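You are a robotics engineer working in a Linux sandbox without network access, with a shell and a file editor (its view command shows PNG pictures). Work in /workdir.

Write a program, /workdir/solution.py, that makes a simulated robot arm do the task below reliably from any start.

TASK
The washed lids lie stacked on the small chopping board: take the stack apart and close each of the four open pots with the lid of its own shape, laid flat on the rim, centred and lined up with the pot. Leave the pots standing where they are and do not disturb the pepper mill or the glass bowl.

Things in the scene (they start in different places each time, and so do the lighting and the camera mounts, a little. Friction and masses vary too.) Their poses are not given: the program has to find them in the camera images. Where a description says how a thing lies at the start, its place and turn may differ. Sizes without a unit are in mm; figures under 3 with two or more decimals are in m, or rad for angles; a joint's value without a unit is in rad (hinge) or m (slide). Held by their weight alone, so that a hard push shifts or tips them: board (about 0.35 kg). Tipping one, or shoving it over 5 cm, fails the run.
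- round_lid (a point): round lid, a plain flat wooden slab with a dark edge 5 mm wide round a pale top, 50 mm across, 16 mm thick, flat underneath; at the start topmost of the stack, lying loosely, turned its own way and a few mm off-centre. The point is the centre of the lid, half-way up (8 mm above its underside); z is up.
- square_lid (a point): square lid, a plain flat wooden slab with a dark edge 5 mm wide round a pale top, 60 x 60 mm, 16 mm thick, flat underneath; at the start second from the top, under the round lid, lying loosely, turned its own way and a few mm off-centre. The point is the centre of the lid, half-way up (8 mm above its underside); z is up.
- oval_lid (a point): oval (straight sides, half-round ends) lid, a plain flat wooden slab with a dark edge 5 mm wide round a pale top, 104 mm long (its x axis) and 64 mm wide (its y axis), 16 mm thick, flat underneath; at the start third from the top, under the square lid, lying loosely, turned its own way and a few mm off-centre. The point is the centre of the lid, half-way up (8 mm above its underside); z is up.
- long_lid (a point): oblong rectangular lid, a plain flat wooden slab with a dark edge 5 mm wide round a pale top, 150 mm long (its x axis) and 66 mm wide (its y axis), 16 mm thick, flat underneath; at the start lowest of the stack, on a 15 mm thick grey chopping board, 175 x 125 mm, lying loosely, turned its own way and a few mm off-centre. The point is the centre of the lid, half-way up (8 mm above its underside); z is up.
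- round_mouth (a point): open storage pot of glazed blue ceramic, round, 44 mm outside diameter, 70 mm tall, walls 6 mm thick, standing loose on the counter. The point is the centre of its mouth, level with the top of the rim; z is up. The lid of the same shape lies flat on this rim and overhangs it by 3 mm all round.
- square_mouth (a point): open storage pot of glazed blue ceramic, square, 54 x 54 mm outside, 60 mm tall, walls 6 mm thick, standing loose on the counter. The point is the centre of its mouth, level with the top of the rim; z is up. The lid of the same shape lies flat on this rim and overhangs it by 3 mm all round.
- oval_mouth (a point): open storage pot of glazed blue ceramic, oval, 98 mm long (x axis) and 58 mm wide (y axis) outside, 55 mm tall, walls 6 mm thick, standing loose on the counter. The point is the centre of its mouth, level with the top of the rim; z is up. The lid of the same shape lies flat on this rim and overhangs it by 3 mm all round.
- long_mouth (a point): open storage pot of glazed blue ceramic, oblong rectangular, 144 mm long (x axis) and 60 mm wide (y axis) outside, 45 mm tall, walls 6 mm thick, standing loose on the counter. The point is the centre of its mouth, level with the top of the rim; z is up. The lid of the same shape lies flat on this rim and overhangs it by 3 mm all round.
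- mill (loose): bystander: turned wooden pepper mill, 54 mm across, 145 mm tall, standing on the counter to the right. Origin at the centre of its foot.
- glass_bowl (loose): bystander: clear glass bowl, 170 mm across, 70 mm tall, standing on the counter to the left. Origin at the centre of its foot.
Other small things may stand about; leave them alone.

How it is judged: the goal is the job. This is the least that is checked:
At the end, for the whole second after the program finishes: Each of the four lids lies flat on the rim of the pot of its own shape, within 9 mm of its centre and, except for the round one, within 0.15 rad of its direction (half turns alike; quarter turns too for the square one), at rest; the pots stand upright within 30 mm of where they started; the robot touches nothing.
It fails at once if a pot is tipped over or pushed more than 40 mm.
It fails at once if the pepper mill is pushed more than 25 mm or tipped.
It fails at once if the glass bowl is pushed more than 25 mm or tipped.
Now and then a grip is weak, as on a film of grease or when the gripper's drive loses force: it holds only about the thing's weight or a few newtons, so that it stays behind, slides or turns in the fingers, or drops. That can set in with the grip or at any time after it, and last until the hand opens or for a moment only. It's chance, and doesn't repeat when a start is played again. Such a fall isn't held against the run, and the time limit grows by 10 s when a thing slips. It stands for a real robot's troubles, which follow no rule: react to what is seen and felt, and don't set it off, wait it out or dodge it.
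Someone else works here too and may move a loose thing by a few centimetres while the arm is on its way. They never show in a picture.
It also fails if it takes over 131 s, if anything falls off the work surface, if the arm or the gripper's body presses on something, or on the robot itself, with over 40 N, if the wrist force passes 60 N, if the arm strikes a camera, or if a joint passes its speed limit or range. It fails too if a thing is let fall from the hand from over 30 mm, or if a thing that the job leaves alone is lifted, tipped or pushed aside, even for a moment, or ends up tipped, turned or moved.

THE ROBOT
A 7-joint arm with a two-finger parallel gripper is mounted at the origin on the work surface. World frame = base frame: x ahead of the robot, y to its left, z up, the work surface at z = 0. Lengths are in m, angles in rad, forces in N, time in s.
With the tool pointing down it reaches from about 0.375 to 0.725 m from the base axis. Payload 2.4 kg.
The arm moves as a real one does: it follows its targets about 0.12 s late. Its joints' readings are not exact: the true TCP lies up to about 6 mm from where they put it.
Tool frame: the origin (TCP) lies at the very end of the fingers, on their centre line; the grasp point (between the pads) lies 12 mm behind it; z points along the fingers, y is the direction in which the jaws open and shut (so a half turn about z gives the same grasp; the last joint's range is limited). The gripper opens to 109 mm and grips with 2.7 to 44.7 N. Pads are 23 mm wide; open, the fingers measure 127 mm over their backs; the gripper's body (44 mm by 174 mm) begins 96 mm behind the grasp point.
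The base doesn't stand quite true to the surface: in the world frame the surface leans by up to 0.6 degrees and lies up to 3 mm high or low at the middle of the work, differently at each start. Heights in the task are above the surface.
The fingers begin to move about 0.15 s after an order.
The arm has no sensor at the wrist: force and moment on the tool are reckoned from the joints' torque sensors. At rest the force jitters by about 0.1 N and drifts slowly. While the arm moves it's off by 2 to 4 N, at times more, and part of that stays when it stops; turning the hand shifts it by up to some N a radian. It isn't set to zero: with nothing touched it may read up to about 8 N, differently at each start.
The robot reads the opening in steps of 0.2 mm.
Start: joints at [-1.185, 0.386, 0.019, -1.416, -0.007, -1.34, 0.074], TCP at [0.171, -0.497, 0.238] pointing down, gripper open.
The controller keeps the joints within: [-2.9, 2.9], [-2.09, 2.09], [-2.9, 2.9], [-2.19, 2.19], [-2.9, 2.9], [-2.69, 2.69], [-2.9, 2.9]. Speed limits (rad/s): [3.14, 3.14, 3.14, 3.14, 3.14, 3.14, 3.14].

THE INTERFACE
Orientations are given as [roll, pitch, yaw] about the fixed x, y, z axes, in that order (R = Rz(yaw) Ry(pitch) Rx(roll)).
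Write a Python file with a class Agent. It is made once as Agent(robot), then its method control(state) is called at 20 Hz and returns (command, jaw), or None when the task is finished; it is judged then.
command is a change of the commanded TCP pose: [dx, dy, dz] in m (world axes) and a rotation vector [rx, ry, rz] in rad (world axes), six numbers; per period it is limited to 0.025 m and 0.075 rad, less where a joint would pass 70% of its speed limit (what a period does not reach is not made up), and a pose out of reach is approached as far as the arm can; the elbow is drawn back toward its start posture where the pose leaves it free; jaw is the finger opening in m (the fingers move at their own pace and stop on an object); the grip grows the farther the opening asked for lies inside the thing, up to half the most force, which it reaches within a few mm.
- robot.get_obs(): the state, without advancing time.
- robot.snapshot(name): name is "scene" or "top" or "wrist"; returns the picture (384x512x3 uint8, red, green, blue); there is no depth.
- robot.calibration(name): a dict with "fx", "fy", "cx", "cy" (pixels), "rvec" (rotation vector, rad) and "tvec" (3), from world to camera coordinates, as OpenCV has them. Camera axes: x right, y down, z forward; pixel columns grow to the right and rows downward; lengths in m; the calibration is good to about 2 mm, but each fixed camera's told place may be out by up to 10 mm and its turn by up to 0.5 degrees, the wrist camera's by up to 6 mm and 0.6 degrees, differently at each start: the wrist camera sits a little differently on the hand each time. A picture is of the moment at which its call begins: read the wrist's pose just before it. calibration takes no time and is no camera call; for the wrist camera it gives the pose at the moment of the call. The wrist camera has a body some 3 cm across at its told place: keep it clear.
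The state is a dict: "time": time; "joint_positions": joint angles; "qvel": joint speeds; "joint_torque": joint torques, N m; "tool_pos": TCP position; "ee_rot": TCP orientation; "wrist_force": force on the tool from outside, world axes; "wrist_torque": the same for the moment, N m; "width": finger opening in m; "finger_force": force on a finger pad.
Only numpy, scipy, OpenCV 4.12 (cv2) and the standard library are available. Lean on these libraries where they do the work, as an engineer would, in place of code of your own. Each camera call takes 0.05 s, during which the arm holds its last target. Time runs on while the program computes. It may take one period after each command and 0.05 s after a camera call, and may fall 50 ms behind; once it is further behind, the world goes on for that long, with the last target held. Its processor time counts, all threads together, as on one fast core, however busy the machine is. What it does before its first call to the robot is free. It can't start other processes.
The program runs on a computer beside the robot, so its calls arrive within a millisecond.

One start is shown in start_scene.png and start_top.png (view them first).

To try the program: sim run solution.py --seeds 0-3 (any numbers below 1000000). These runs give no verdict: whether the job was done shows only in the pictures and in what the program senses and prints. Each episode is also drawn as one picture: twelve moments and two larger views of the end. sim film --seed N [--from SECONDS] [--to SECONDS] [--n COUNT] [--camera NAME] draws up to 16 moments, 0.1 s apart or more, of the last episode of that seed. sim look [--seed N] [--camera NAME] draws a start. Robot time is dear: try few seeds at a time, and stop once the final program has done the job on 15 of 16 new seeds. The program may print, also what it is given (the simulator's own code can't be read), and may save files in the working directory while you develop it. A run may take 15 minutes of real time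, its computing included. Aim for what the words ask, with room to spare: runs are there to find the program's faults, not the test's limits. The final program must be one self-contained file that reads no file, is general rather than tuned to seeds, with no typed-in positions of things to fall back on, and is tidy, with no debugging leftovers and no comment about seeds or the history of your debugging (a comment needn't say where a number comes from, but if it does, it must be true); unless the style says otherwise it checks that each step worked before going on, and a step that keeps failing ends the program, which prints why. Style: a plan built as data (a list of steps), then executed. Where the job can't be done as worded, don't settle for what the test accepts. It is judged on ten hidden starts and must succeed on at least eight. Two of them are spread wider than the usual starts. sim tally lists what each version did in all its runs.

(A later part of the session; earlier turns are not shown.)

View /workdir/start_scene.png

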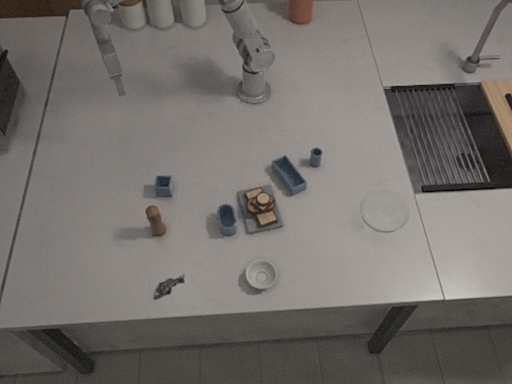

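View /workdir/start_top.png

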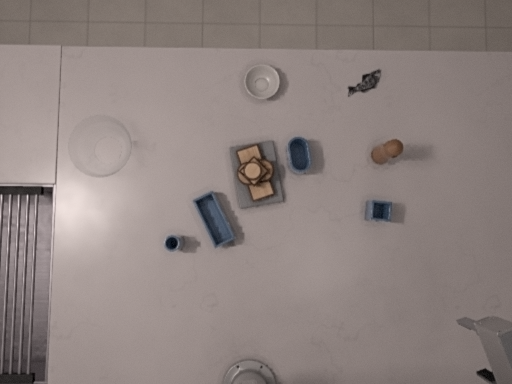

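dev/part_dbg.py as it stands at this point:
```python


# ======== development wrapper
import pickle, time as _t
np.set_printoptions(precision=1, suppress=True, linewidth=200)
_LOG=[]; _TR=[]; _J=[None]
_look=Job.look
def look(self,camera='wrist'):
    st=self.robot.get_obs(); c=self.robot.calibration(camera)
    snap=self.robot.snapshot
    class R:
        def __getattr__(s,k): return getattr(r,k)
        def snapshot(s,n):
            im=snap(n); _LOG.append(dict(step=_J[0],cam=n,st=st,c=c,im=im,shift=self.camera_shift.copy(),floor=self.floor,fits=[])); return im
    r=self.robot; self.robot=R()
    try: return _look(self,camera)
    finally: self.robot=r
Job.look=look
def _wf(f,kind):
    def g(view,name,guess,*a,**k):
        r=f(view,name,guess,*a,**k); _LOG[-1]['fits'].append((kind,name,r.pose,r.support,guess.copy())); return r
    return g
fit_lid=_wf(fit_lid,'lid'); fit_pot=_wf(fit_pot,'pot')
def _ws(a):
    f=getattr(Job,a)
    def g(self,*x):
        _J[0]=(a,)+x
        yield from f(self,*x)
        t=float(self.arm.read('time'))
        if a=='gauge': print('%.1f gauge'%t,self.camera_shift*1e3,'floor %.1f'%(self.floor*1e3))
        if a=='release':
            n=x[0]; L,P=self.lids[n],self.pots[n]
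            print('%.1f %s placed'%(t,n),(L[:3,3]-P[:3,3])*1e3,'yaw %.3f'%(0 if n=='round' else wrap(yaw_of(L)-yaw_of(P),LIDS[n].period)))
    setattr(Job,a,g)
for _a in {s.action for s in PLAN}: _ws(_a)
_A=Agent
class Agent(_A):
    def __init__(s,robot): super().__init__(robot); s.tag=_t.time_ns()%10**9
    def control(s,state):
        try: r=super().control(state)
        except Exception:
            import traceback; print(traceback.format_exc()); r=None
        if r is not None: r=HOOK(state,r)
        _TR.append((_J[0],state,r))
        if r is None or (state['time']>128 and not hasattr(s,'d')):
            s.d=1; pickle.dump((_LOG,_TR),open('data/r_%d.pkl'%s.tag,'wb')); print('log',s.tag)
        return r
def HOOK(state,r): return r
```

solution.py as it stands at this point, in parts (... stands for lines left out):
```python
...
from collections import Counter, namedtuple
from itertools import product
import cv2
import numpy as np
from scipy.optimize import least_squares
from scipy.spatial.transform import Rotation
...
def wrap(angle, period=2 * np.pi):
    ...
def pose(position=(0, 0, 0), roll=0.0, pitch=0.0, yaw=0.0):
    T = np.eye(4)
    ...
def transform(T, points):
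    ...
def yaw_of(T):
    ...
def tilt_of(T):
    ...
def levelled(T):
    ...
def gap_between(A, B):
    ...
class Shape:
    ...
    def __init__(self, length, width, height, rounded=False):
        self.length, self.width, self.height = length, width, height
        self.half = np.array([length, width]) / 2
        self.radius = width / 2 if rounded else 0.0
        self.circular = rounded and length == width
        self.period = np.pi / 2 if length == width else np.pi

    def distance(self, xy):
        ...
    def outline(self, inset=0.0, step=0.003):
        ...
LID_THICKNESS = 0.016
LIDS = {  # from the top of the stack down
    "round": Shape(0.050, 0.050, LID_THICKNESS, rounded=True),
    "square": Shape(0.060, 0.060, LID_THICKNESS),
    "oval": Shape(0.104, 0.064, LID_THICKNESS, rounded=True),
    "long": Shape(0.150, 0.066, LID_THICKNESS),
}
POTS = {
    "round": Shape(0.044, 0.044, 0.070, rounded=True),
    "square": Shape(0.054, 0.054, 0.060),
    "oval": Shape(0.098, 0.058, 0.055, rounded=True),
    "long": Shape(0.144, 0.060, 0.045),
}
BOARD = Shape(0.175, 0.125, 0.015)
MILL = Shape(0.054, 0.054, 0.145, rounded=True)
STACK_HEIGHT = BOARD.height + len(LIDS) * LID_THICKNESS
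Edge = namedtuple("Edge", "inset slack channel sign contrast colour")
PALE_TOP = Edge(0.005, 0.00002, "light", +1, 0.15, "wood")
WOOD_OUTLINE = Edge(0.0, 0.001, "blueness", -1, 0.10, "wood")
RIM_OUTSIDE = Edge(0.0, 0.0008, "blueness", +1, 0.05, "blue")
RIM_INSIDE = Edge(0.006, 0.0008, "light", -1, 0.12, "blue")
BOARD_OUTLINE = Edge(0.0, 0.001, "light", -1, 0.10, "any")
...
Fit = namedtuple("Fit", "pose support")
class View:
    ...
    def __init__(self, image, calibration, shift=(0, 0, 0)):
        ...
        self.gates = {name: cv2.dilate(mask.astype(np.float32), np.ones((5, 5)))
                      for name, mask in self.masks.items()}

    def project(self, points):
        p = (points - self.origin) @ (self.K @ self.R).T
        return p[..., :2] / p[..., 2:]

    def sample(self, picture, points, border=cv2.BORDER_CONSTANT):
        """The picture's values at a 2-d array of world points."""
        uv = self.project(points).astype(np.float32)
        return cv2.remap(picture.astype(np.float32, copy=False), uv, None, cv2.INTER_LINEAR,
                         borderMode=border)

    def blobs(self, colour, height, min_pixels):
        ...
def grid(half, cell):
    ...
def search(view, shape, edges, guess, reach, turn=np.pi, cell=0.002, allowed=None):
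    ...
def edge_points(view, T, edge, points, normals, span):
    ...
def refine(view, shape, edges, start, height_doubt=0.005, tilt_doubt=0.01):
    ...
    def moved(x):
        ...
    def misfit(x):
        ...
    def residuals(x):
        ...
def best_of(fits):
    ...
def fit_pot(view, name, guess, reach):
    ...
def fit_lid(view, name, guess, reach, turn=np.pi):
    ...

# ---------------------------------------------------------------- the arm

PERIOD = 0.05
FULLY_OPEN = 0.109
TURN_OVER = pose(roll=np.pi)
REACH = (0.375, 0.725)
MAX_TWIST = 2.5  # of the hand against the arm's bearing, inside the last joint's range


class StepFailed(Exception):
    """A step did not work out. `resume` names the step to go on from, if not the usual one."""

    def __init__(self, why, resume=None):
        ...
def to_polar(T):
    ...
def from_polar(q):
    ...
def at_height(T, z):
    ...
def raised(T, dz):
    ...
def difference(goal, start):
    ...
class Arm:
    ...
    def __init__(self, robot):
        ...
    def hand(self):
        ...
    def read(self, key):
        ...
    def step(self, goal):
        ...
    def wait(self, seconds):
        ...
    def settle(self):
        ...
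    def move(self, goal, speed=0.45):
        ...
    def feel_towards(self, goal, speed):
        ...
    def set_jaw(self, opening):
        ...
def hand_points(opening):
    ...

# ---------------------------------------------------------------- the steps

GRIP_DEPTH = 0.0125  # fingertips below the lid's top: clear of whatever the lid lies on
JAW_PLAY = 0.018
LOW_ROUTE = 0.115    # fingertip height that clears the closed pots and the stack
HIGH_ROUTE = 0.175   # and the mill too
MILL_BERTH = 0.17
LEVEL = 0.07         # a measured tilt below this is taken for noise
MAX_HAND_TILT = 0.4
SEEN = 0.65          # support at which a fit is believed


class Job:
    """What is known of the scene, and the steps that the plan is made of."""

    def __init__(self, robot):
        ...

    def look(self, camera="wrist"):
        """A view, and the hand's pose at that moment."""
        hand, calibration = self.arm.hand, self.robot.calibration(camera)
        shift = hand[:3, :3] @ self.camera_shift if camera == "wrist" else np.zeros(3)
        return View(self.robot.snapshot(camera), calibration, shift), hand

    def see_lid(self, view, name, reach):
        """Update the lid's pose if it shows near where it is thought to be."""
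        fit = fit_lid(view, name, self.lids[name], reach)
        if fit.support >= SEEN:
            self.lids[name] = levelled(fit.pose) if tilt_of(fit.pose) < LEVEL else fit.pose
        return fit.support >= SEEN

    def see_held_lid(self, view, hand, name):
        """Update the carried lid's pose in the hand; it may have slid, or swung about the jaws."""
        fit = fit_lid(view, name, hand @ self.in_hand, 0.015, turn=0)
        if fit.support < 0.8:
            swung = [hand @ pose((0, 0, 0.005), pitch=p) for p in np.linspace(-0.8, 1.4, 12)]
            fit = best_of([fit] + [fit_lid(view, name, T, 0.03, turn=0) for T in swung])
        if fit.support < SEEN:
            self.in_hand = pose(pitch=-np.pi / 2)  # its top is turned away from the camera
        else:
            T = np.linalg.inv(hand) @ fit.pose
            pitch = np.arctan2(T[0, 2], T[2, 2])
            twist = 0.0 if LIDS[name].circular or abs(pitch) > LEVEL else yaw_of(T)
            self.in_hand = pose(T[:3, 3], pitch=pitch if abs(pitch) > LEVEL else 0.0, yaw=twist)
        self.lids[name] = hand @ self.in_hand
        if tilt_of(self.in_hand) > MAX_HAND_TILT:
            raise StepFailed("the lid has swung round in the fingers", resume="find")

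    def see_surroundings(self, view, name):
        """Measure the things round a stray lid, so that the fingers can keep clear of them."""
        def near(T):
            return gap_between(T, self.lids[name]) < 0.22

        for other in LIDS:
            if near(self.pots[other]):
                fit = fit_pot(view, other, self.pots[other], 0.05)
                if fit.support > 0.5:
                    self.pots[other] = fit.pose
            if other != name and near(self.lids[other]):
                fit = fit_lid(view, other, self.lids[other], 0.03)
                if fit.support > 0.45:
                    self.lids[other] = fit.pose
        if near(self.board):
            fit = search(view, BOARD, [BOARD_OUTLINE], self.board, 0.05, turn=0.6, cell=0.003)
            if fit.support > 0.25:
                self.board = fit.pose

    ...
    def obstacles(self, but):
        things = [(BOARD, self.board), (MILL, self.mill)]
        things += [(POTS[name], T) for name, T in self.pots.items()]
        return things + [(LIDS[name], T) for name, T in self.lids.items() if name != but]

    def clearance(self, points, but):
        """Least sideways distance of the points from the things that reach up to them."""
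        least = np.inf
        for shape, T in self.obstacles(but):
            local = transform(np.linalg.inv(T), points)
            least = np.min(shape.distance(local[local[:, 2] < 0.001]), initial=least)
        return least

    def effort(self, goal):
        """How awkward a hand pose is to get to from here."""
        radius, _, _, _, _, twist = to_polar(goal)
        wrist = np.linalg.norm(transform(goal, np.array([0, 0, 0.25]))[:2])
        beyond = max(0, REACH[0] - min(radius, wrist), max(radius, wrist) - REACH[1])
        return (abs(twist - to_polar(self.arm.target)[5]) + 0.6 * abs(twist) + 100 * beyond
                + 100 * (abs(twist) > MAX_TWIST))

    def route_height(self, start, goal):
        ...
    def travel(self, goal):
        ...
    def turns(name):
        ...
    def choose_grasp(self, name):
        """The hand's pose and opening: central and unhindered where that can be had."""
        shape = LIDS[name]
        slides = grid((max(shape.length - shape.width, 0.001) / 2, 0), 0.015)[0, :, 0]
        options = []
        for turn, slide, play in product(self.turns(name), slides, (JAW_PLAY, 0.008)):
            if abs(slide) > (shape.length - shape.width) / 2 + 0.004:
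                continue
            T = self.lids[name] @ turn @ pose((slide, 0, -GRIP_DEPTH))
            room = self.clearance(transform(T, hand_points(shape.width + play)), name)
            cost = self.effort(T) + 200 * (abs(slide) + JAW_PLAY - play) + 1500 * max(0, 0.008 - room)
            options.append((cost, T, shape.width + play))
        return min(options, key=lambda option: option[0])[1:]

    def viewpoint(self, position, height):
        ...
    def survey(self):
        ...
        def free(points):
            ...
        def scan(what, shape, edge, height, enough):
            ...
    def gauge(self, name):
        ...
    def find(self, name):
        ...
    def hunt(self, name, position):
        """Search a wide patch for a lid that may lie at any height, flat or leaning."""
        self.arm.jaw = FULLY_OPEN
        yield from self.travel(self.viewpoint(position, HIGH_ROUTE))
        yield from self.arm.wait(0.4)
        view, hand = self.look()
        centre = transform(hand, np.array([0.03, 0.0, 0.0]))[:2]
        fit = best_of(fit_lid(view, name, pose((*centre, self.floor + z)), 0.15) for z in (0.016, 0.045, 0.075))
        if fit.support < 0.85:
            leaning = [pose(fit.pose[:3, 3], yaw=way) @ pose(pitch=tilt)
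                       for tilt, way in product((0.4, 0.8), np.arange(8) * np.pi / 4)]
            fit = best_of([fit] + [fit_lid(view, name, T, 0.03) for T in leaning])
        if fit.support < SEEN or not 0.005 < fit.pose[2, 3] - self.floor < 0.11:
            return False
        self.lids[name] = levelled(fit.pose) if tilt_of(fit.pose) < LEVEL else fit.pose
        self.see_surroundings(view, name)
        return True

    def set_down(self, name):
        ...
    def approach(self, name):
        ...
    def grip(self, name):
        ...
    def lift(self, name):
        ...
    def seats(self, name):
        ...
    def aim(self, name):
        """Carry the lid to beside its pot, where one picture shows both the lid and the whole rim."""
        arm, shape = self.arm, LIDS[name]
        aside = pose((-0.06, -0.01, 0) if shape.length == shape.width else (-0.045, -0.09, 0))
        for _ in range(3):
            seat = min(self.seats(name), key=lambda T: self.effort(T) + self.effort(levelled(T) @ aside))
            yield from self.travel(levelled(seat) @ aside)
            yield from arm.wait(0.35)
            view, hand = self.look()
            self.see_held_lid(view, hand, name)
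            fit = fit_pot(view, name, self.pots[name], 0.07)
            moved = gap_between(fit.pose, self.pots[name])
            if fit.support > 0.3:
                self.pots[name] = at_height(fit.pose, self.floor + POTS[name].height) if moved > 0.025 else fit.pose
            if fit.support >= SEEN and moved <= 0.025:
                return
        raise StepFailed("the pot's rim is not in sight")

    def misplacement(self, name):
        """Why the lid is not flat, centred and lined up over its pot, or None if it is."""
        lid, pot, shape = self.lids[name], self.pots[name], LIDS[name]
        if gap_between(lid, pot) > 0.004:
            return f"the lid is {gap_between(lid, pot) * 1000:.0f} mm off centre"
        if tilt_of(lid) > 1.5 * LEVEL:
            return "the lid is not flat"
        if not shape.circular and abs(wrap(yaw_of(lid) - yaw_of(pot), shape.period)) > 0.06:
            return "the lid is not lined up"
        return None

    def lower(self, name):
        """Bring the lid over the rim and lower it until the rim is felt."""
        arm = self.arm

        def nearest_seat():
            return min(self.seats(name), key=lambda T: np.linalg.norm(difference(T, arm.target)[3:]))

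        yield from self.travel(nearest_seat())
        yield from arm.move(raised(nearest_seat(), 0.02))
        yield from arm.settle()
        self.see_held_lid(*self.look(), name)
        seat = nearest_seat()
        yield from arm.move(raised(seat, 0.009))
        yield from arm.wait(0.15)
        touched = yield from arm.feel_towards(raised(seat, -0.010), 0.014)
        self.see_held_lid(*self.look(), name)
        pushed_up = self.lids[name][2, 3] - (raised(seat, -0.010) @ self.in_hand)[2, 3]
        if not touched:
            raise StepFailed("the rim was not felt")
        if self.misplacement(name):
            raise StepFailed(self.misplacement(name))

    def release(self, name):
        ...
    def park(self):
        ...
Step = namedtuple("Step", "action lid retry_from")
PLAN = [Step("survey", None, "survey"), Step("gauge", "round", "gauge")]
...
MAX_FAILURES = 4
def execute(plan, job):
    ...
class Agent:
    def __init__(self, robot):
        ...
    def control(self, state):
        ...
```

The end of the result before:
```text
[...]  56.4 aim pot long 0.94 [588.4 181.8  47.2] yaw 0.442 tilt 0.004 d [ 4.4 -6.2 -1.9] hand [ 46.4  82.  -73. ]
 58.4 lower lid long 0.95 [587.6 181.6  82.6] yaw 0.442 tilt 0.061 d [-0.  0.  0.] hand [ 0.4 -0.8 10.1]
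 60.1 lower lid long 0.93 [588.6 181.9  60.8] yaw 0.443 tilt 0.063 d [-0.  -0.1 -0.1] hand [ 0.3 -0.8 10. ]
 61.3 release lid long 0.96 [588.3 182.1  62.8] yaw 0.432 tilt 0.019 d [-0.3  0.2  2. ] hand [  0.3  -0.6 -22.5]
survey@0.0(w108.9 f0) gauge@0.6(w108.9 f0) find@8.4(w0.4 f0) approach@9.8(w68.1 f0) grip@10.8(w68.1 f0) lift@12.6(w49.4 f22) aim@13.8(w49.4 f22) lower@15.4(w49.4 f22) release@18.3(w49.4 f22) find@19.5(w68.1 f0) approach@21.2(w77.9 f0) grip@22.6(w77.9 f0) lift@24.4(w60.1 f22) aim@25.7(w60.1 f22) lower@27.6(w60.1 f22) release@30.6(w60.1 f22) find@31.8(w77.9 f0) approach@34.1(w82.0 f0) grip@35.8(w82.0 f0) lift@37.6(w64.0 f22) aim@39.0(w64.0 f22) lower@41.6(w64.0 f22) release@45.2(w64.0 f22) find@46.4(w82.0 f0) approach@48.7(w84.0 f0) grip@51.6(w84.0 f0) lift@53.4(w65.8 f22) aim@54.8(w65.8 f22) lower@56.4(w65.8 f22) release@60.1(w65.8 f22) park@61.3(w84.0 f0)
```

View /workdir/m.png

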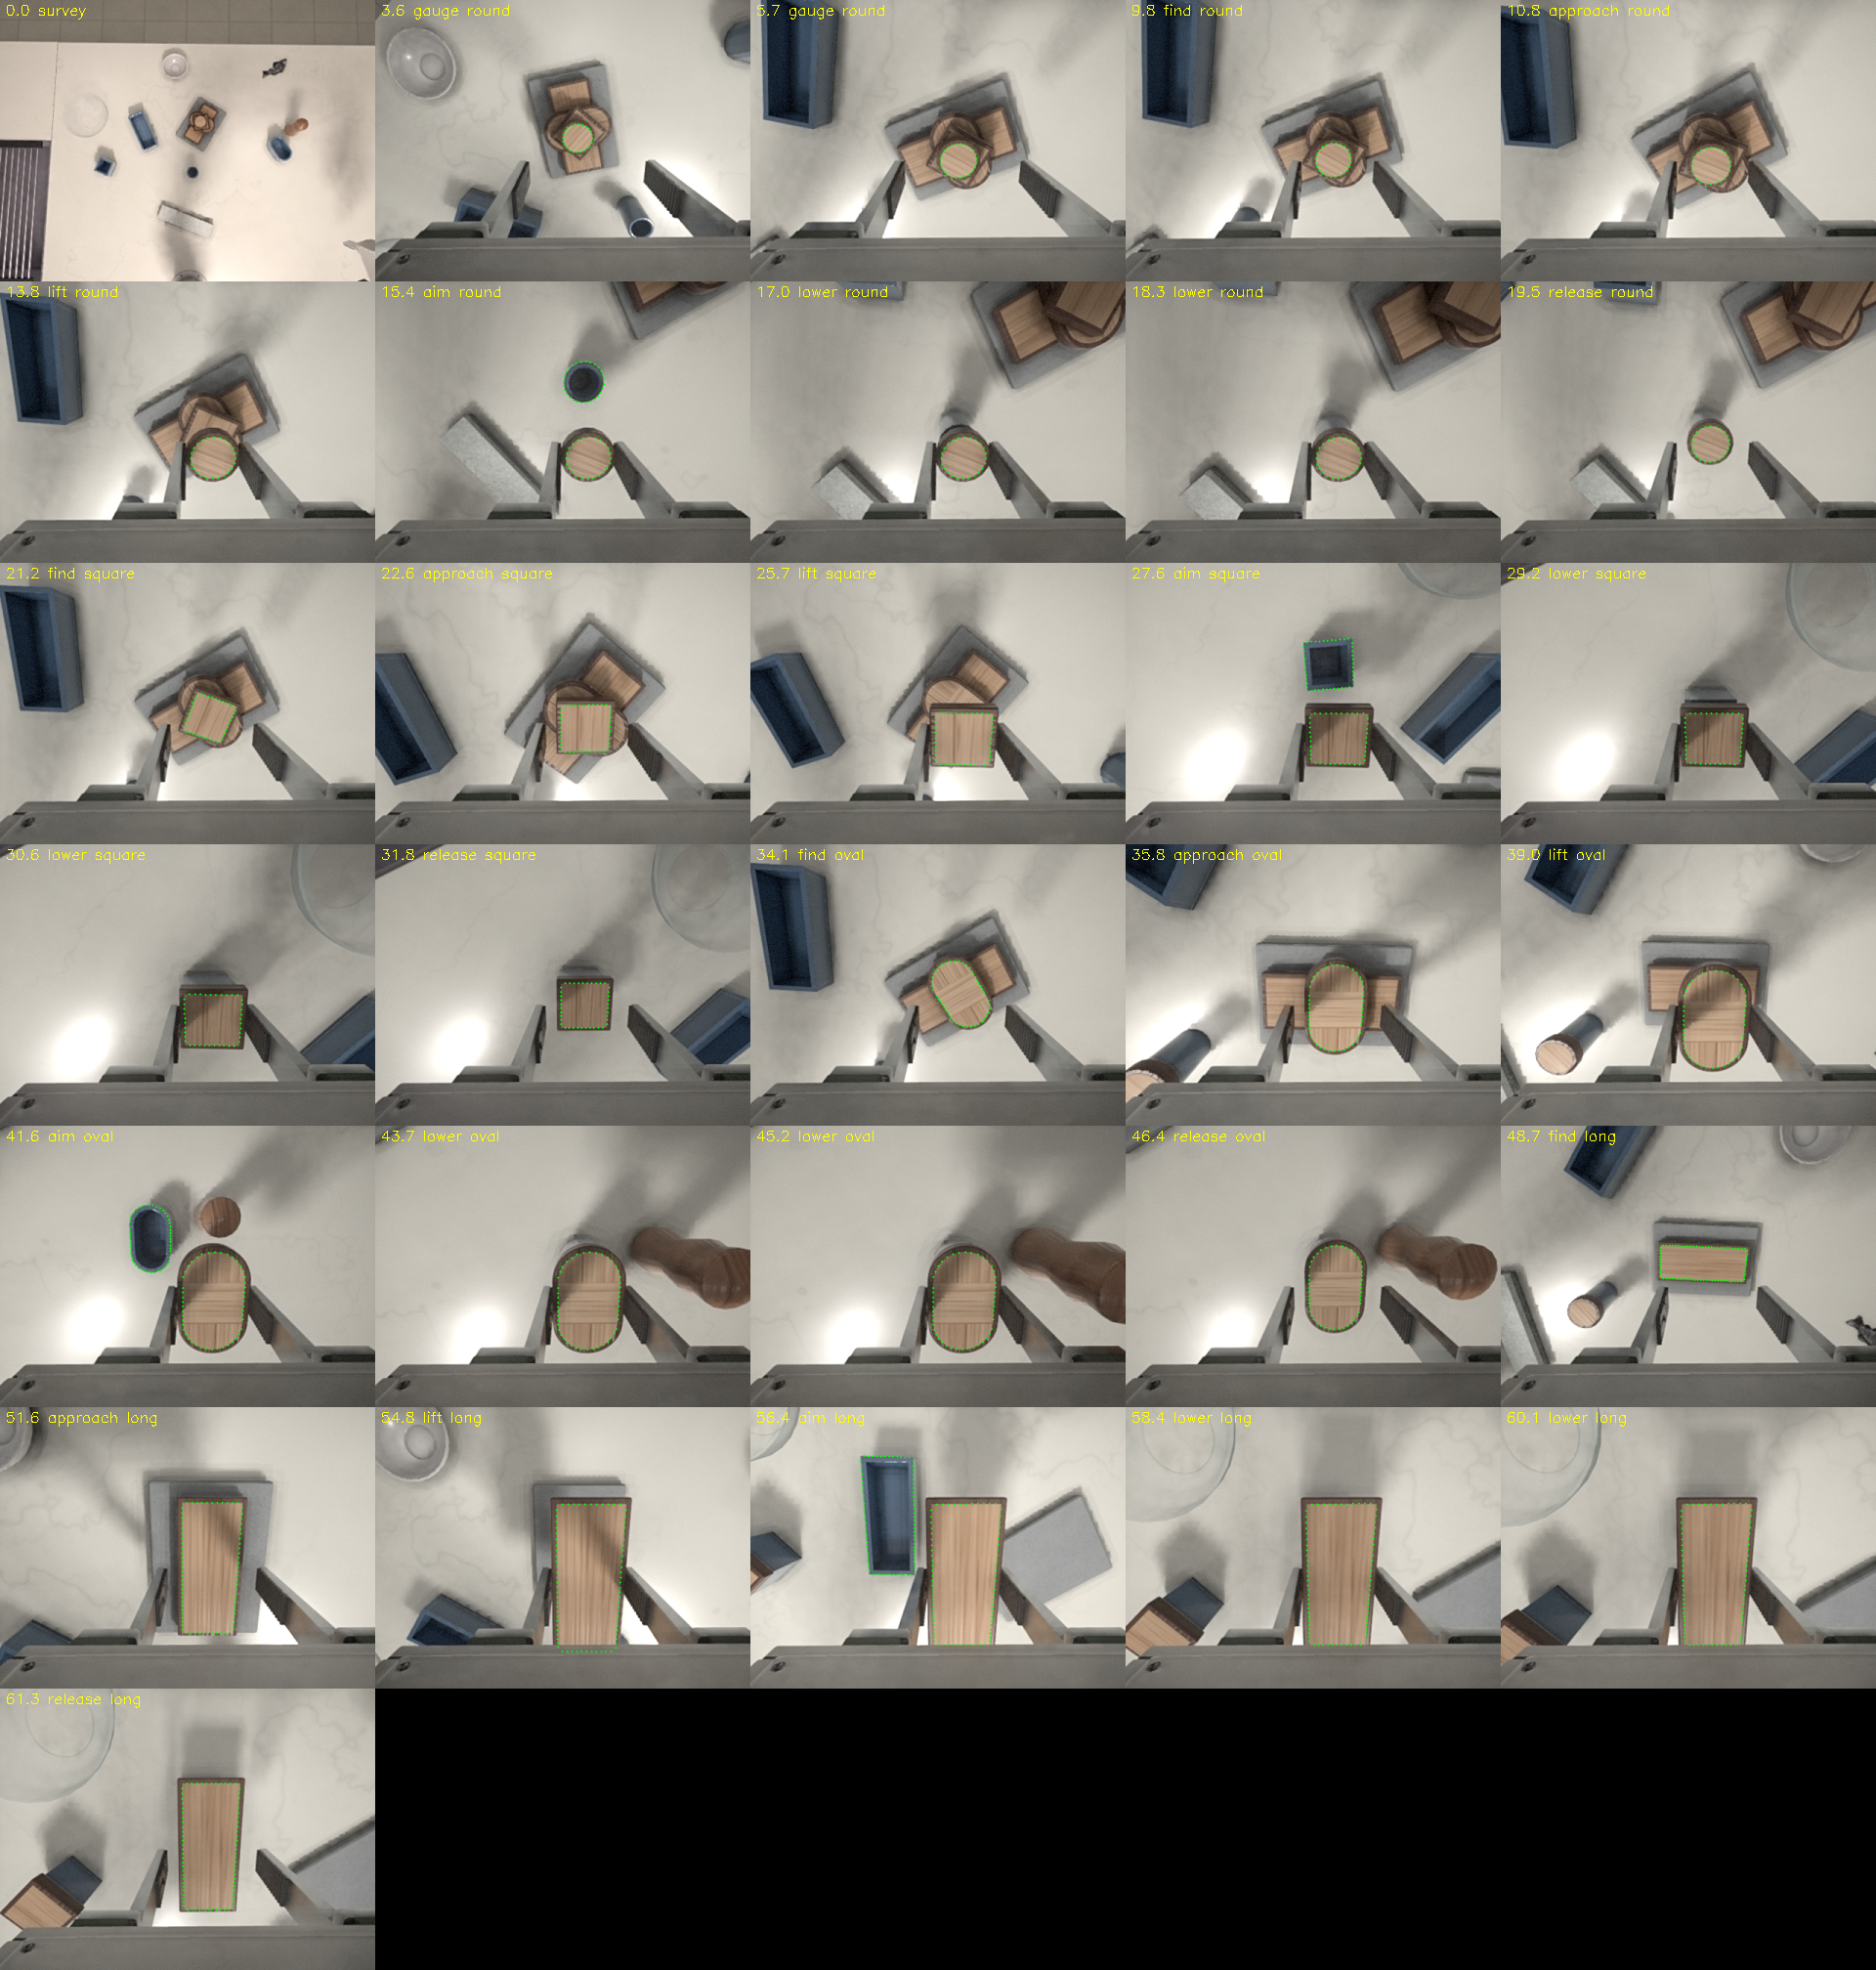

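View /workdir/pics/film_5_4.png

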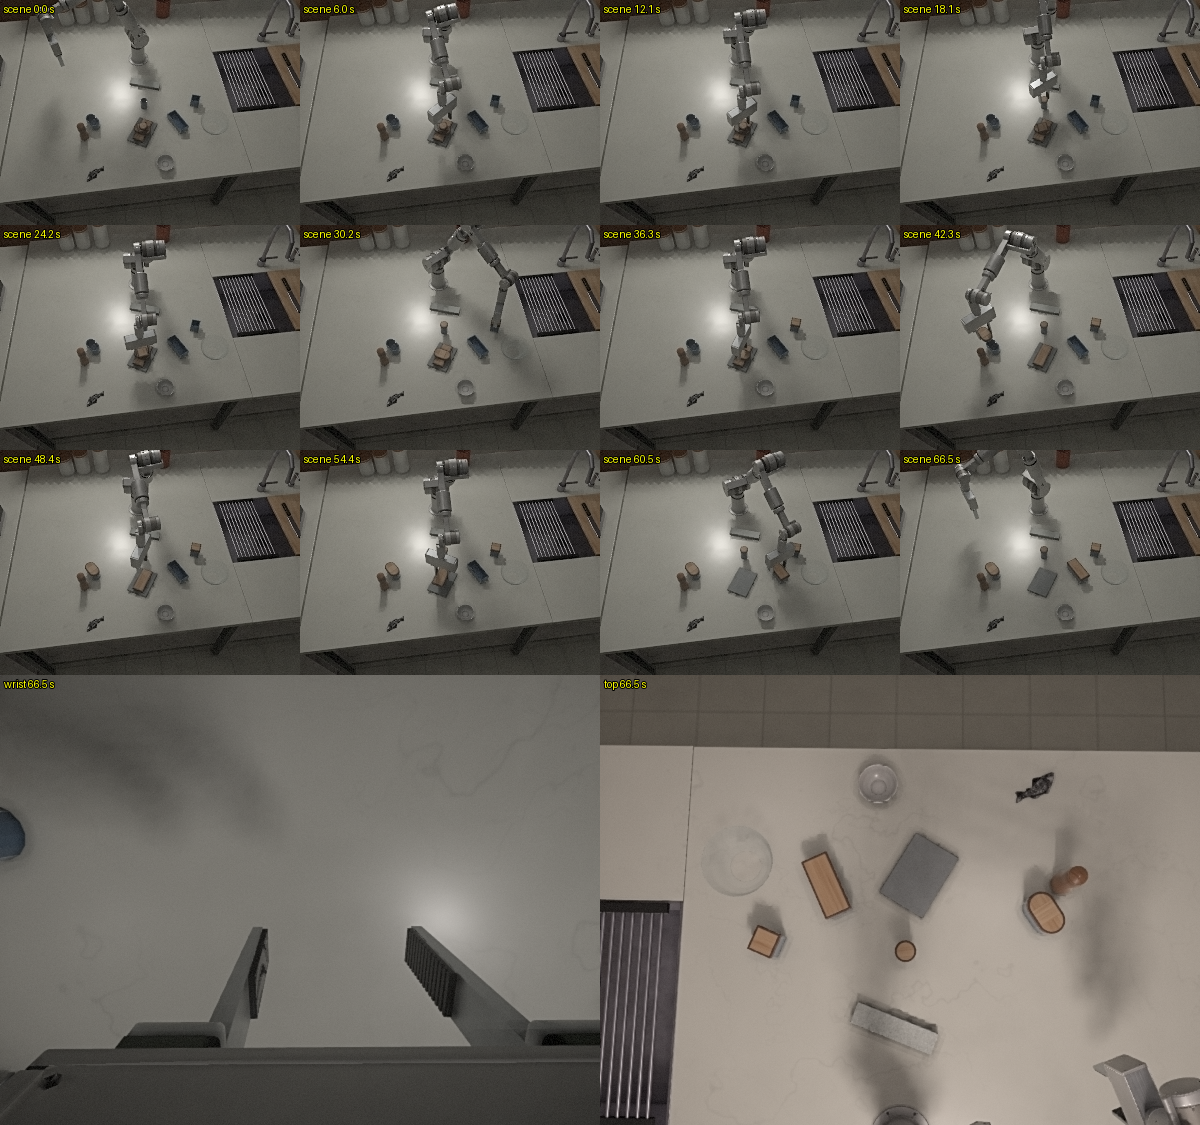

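```bash
cd /workdir; python3 - <<'E'
s=open('solution.py').read()
def rep(a,b,n=1):
    global s
    assert s.count(a)==n,(a,s.count(a)); s=s.replace(a,b)
rep('''    def sample(self, picture''','''    def ignore_below(self, point):
        """Disregard the rows from that of a world point downward."""
        for gate in self.gates.values():
            gate[int(self.project(point)[1]):] = 0

    def silhouette(self, shape, T, grow):
        """The pixels that a thing, grown sideways, would cover."""
        top = shape.outline(-grow, 0.002)[0]
        solid = np.vstack([np.c_[top, np.full(len(top), z)] for z in (0, -shape.height)])
        hull = cv2.convexHull(np.rint(self.project(transform(T, solid))).astype(np.int32))
        return cv2.fillConvexPoly(np.zeros(self.masks["any"].shape, np.uint8), hull, 1) > 0

    def sample(self, picture''')
rep('''        shift = hand[:3, :3] @ self.camera_shift if camera == "wrist" else np.zeros(3)
        return View(self.robot.snapshot(camera), calibration, shift), hand
''','''        image = self.robot.snapshot(camera)
        if camera != "wrist":
            return View(image, calibration), hand
        view = View(image, calibration, hand[:3, :3] @ self.camera_shift)
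        view.ignore_below(transform(hand, BODY_EDGE))
        return view, hand
''')
rep('''MAX_TWIST = 2.5''','''BODY_EDGE = np.array([0.026, 0.0, 0.104])  # the gripper's body hides the wrist view beyond this
MAX_TWIST = 2.5''')
rep("(0.085,)","(0.097,)")
rep('''LEVEL = 0.07         # a measured tilt below this is taken for noise
''','')
rep('''        self.period = np.pi / 2 if length == width else np.pi
''','''        self.period = np.pi / 2 if length == width else np.pi
        self.tilt_noise = max(0.05, 0.007 / length)  # a measured tilt below this means level
''')
rep('''            self.lids[name] = levelled(fit.pose) if tilt_of(fit.pose) < LEVEL else fit.pose
        return''','''            self.note_lid(name, fit.pose)
        return''')
rep('''        self.lids[name] = levelled(fit.pose) if tilt_of(fit.pose) < LEVEL else fit.pose
''','''        self.note_lid(name, fit.pose)
''')
rep('''    def see_lid(self''','''    def note_lid(self, name, T):
        self.lids[name] = levelled(T) if tilt_of(T) < LIDS[name].tilt_noise else T

    def see_lid(self''')
rep('''            twist = 0.0 if LIDS[name].circular or abs(pitch) > LEVEL else yaw_of(T)
            self.in_hand = pose(T[:3, 3], pitch=pitch if abs(pitch) > LEVEL else 0.0, yaw=twist)
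''','''            self.in_hand = pose(T[:3, 3], pitch=pitch if abs(pitch) > LIDS[name].tilt_noise else 0.0)
''')
rep("1.5 * LEVEL","shape.tilt_noise + 0.02")
rep('''        things = [(BOARD, self.board), (MILL, self.mill)]''','''        things = [(BOARD, self.board), (MILL_WITH_MARGIN, raised(self.mill, 0.005))]''')
rep('''MILL_BERTH = 0.17
''','''MILL_BERTH = 0.17    # nearer to the mill than this, the hand takes the high route
MILL_WITH_MARGIN = Shape(MILL.width + 0.03, MILL.width + 0.03, MILL.height, rounded=True)
''')
rep('''            room = self.clearance(transform(T, hand_points(shape.width + play)), name)
            cost = self.effort(T) + 200 * (abs(slide) + JAW_PLAY - play) + 1500 * max(0, 0.008 - room)
''','''            cost = self.effort(T) + self.crowding(T, name, play) + 200 * (abs(slide) + JAW_PLAY - play)
''')
rep('''    def effort(self''','''    def crowding(self, hand, name, play):
        """A cost for the open hand's coming too close to anything but the lid."""
        room = self.clearance(transform(hand, hand_points(LIDS[name].width + play)), name)
        return 1500 * max(0, 0.008 - room)

    def effort(self''')
rep('''key=lambda T: self.effort(T) + self.effort(levelled(T) @ aside))''','''key=lambda T: self.effort(T) + self.effort(levelled(T) @ aside)
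                       + self.crowding(raised(T, 0.002), name, JAW_PLAY))''')
rep('''        pushed_up = self.lids[name][2, 3] - (raised(seat, -0.010) @ self.in_hand)[2, 3]
''','')
rep('''    def see_surroundings(''','''    def stray_blue(self, view, name):
        """Pixels of pot that show round the lid where none should, as when the pot has been moved."""
        beside = view.silhouette(LIDS[name], self.lids[name], 0.015)
        beside &= ~view.silhouette(LIDS[name], self.lids[name], 0.001)
        for other, T in self.pots.items():
            if gap_between(T, self.pots[name]) < 0.25:
                beside &= ~view.silhouette(POTS[other], T, 0.004 if other == name else 0.015)
        return np.count_nonzero(beside & (view.channels["blueness"] > 0.15))

    def see_surroundings(''')
open('solution.py','w').write(s)
d=open('dev/part_dbg.py').read()
d=d.replace("_A=Agent","""_sh=Job.see_held_lid
def shl(self,view,hand,name):
    _sh(self,view,hand,name)
    if _J[0][0]=='lower':
        n=self.stray_blue(view,name)
        if n: print('   stray',name,n)
Job.see_held_lid=shl
_fp=fit_pot
def fit_pot(view,name,guess,*a):
    r=_fp(view,name,guess,*a)
    if gap_between(r.pose,guess)>.016 or r.support<.8: print('   %.1f pot'%_LOG[-1]['st']['time'],name,(r.pose-guess)[:3,3]*1e3,'%.2f'%r.support)
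    return r
_fl=fit_lid
def fit_lid(view,name,guess,*a,**k):
    r=_fl(view,name,guess,*a,**k)
    if len(_LOG[-1]['fits'])==1 and (gap_between(r.pose,guess)>.016 or r.support<.8 or tilt_of(r.pose)>.05): print('   %.1f lid'%_LOG[-1]['st']['time'],_J[0][0],name,(r.pose-guess)[:3,3]*1e3,'%.2f tilt %.2f'%(r.support,tilt_of(r.pose)))
    return r
_A=Agent""")
d=d.replace("print('log',s.tag)","print('log',s.tag,'min grip',{n:round(min([st['finger_force'] for j,st,_ in _TR if j and j[0] in('lift','aim','lower') and j[1]==n] or [0]),1) for n in LIDS})")
open('dev/part_dbg.py','w').write(d)
E
rm dev/part_vision.py dev/part_ctl.py; cat solution.py dev/part_dbg.py > dev/dbg.py; sim run dev/dbg.py --seeds 20-26
```

```text
seed 20: ran (70.87 s, 1.82 s of it while the program computed)
  peaks (forces smoothed over 0.04 s; joint_speed as a share of its limit): {'wrist_N': 10.34, 'joint_speed': 0.53}
  printed:
    8.9 gauge [ 0.1 -0.6 -3.6] floor 4.6
    20.6 round placed [ 0.8  1.2 16.8] yaw 0.000
    34.5 square placed [ 0.   0.1 14. ] yaw 0.001
    48.6 oval placed [ 0.  -0.1 16.5] yaw -0.001
       57.4 lid lift long [ 0.4 -0.2 -0.8] 0.73 tilt 0.02
       59.9 lid aim long [-0.2 -0.3  1.2] 0.73 tilt 0.02
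       62.2 lid lower long [-0.  -0.  -0.6] 0.73 tilt 0.02
       64.0 lid lower long [ 0.  -0.   0.1] 0.73 tilt 0.01
    65.4 long placed [ 0.2  0.2 16.2] yaw 0.001
    All four pots are closed.
    log 326284356 min grip {'round': 22.3, 'square': 22.3, 'oval': 15.3, 'long': 22.3}
seed 21: ran (72.81 s, 2.31 s of it while the program computed)
  peaks (forces smoothed over 0.04 s; joint_speed as a share of its limit): {'wrist_N': 8.72, 'joint_speed': 0.4}
  printed:
    8.5 gauge [-2.6 -0.  -2.7] floor 3.5
    20.6 round placed [ 0.4  0.  15.6] yaw 0.000
    33.3 square placed [ 1.1 -0.  19. ] yaw -0.003
    39.4 s: lift oval failed: the lid slipped out of the fingers
       41.2 lid find oval [-13.5 -28.3  30.5] 1.00 tilt 0.02
       41.2 pot square [ 7.7 10.5  0.1] 0.11
    52.7 oval placed [ 0.4  0.4 16.5] yaw 0.004
       57.3 lid approach long [-1.2  0.3 -0.2] 0.80 tilt 0.01
       60.6 lid lift long [-0.1  0.2  0.1] 0.70 tilt 0.01
       62.5 lid aim long [ 0. -0.  0.] 0.70 tilt 0.01
       64.8 lid lower long [ 0.  -0.   0.2] 0.70 tilt 0.00
       66.3 lid lower long [-0.  -0.   0.1] 0.70 tilt 0.01
    67.7 long placed [-0.1  1.4 20.3] yaw 0.004
    All four pots are closed.
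    log 405926803 min grip {'round': 22.3, 'square': 22.3, 'oval': 8.0, 'long': 22.3}
seed 22: ran (67.53 s, 1.83 s of it while the program computed)
  peaks (forces smoothed over 0.04 s; joint_speed as a share of its limit): {'wrist_N': 8.97, 'joint_speed': 0.39}
  printed:
    8.6 gauge [ 0.8  0.1 -0.2] floor 0.3
    20.0 round placed [ 0.3  0.8 17.3] yaw 0.000
    32.7 square placed [ 0.7  1.8 15.9] yaw 0.007
       stray oval 45
    47.3 oval placed [ 0.3 -0.3 15.7] yaw 0.003
       55.8 lid lift long [ 0.1 -0.1  0. ] 0.72 tilt 0.01
       57.9 lid aim long [-0.  -0.1  0.1] 0.72 tilt 0.02
       57.9 pot long [ 5.8  2.3 -7. ] 0.77
       60.3 lid lower long [-0.   0.   0.4] 0.72 tilt 0.01
       61.6 lid lower long [ 0.  -0.  -0.4] 0.72 tilt 0.02
       63.1 lid release long [ 0.4 -0.2  2.2] 0.85 tilt 0.06
    63.1 long placed [ 0.2 -0.5 22.4] yaw 0.003
    All four pots are closed.
    log 324978735 min grip {'round': 22.3, 'square': 22.3, 'oval': 22.3, 'long': 22.3}
seed 23: ran (65.29 s, 1.74 s of it while the program computed)
  peaks (forces smoothed over 0.04 s; joint_speed as a share of its limit): {'wrist_N': 9.47, 'joint_speed': 0.46}
  printed:
    9.3 gauge [ 1.5  0.  -5.8] floor 4.2
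    20.4 round placed [-0.5  0.4 17.2] yaw 0.000
    32.0 square placed [-0.2  0.8 18.1] yaw -0.001
    46.3 oval placed [ 0.   0.3 15.6] yaw -0.002
       54.6 lid lift long [-0.3 -0.1  0.2] 0.75 tilt 0.01
       56.9 lid aim long [-0.   0.1 -0.1] 0.75 tilt 0.01
       59.2 lid lower long [-0.  -0.   0.2] 0.75 tilt 0.01
       60.7 lid lower long [0.  0.  0.2] 0.75 tilt 0.02
    62.1 long placed [-0.1  0.1 18.8] yaw -0.003
    All four pots are closed.
    log 366016365 min grip {'round': 22.3, 'square': 22.3, 'oval': 22.3, 'long': 22.3}
seed 24: ran (79.98 s, 3.77 s of it while the program computed)
  peaks (forces smoothed over 0.04 s; joint_speed as a share of its limit): {'wrist_N': 11.08, 'joint_speed': 0.4}
  printed:
       3.2 lid gauge round [ 15.3 -17.5   0.5] 1.00 tilt 0.03
    8.1 gauge [-5.3 -5.3  0.9] floor 1.5
       15.4 pot round [  8.1 -16.   -2.1] 0.96
    20.0 round placed [ 0.1  0.  18.5] yaw 0.000
       28.2 pot square [  6.1 -17.3  -1.6] 1.00
    32.7 square placed [ 0.3  0.1 16.1] yaw 0.006
       39.8 lid lift oval [-0.1 -0.1 -0. ] 0.77 tilt 0.03
       42.0 lid aim oval [ 0.1 -0.  -0.5] 0.77 tilt 0.03
       42.0 pot oval [ 11.8 -14.5   1. ] 0.99
       44.1 lid lower oval [-0.   0.   0.5] 0.77 tilt 0.02
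       45.7 lid lower oval [-0.1  0.  -0.1] 0.77 tilt 0.02
    47.2 oval placed [ 0.2 -0.6 18. ] yaw 0.002
       52.3 lid approach long [-0.3 -0.1  0.2] 0.77 tilt 0.01
       55.5 lid lift long [-0.4  0.1  0.4] 0.67 tilt 0.02
       57.7 lid aim long [ 0.  -0.1 -0.1] 0.67 tilt 0.01
       59.9 lid lower long [-0.  -0.  -0.2] 0.67 tilt 0.00
       61.5 lid lower long [-0.  -0.  -0.1] 0.67 tilt 0.00
       62.9 lid release long [0.4 0.1 2.7] 0.79 tilt 0.10
    63.0 s: release long failed: the lid is not flat
       65.0 lid approach long [-0.3 -0.3 -0. ] 0.77 tilt 0.00
       68.2 lid lift long [-0.3 -0.1  0.3] 0.67 tilt 0.02
       69.6 lid aim long [ 0.  -0.   0.1] 0.67 tilt 0.03
       71.9 lid lower long [-0.  0. -0.] 0.67 tilt 0.02
       73.5 lid lower long [-0. -0.  0.] 0.67 tilt 0.02
       74.9 lid release long [ 0.3  0.3 -0. ] 0.80 tilt 0.01
    74.9 long placed [ 0.1  0.  17.9] yaw 0.001
    All four pots are closed.
    log 895830189 min grip {'round': 22.3, 'square': 22.3, 'oval': 22.3, 'long': 22.3}
seed 25: ran (71.75 s, 1.85 s of it while the program computed)
  peaks (forces smoothed over 0.04 s; joint_speed as a share of its limit): {'wrist_N': 8.78, 'joint_speed': 0.38}
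  printed:
    7.5 gauge [ 1.3 -4.6 -2.7] floor 3.9
    19.7 round placed [ 0.9  1.5 14.6] yaw 0.000
    34.3 square placed [ 0.4  0.6 14.4] yaw -0.005
       45.4 pot oval [16.6 -0.1 -5.9] 0.93
    50.1 oval placed [ 0.5 -0.3 17.7] yaw 0.005
       58.5 lid lift long [0.1 0.4 0. ] 0.73 tilt 0.01
       61.9 lid aim long [ 0.   0.1 -0. ] 0.73 tilt 0.01
       64.2 lid lower long [-0.1 -0.   0.2] 0.73 tilt 0.01
       66.0 lid lower long [-0.  -0.   0.2] 0.73 tilt 0.01
    67.5 long placed [ 0.9  1.9 16.9] yaw 0.003
    All four pots are closed.
    log 952221161 min grip {'round': 22.3, 'square': 22.3, 'oval': 22.3, 'long': 22.3}
seed 26: ran (82.28 s, 1.72 s of it while the program computed)
  peaks (forces smoothed over 0.04 s; joint_speed as a share of its limit): {'wrist_N': 9.32, 'joint_speed': 0.4}
  printed:
    8.0 gauge [ 3.9 -2.5 -4.8] floor 0.8
       16.7 pot round [ 8.7 -5.7 -2.2] 0.78
    21.3 round placed [-0.3  2.4 14.6] yaw 0.000
    39.5 square placed [ 0.4  0.2 14.3] yaw -0.003
    58.7 oval placed [-0.9  1.8 14.3] yaw 0.001
       67.9 lid lift long [-0.6 -0.5  0.1] 0.73 tilt 0.06
       71.2 lid aim long [ 0.  -0.2 -0.2] 0.77 tilt 0.03
       73.7 lid lower long [-0.1 -0.   0.2] 0.77 tilt 0.02
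       75.4 lid lower long [ 0.  -0.1 -0. ] 0.77 tilt 0.02
    76.9 long placed [-0.2  0.3 15.8] yaw -0.010
    All four pots are closed.
    log 76333262 min grip {'round': 22.3, 'square': 22.3, 'oval': 22.3, 'long': 22.3}
seed 20 drawn, picture: /workdir/pics/film_12_20.png
seed 21 drawn, picture: /workdir/pics/film_12_21.png
seed 22 drawn, picture: /workdir/pics/film_12_22.png
seed 23 drawn, picture: /workdir/pics/film_12_23.png
seed 24 drawn, picture: /workdir/pics/film_12_24.png
seed 25 drawn, picture: /workdir/pics/film_12_25.png
seed 26 drawn, picture: /workdir/pics/film_12_26.png
7 run
```

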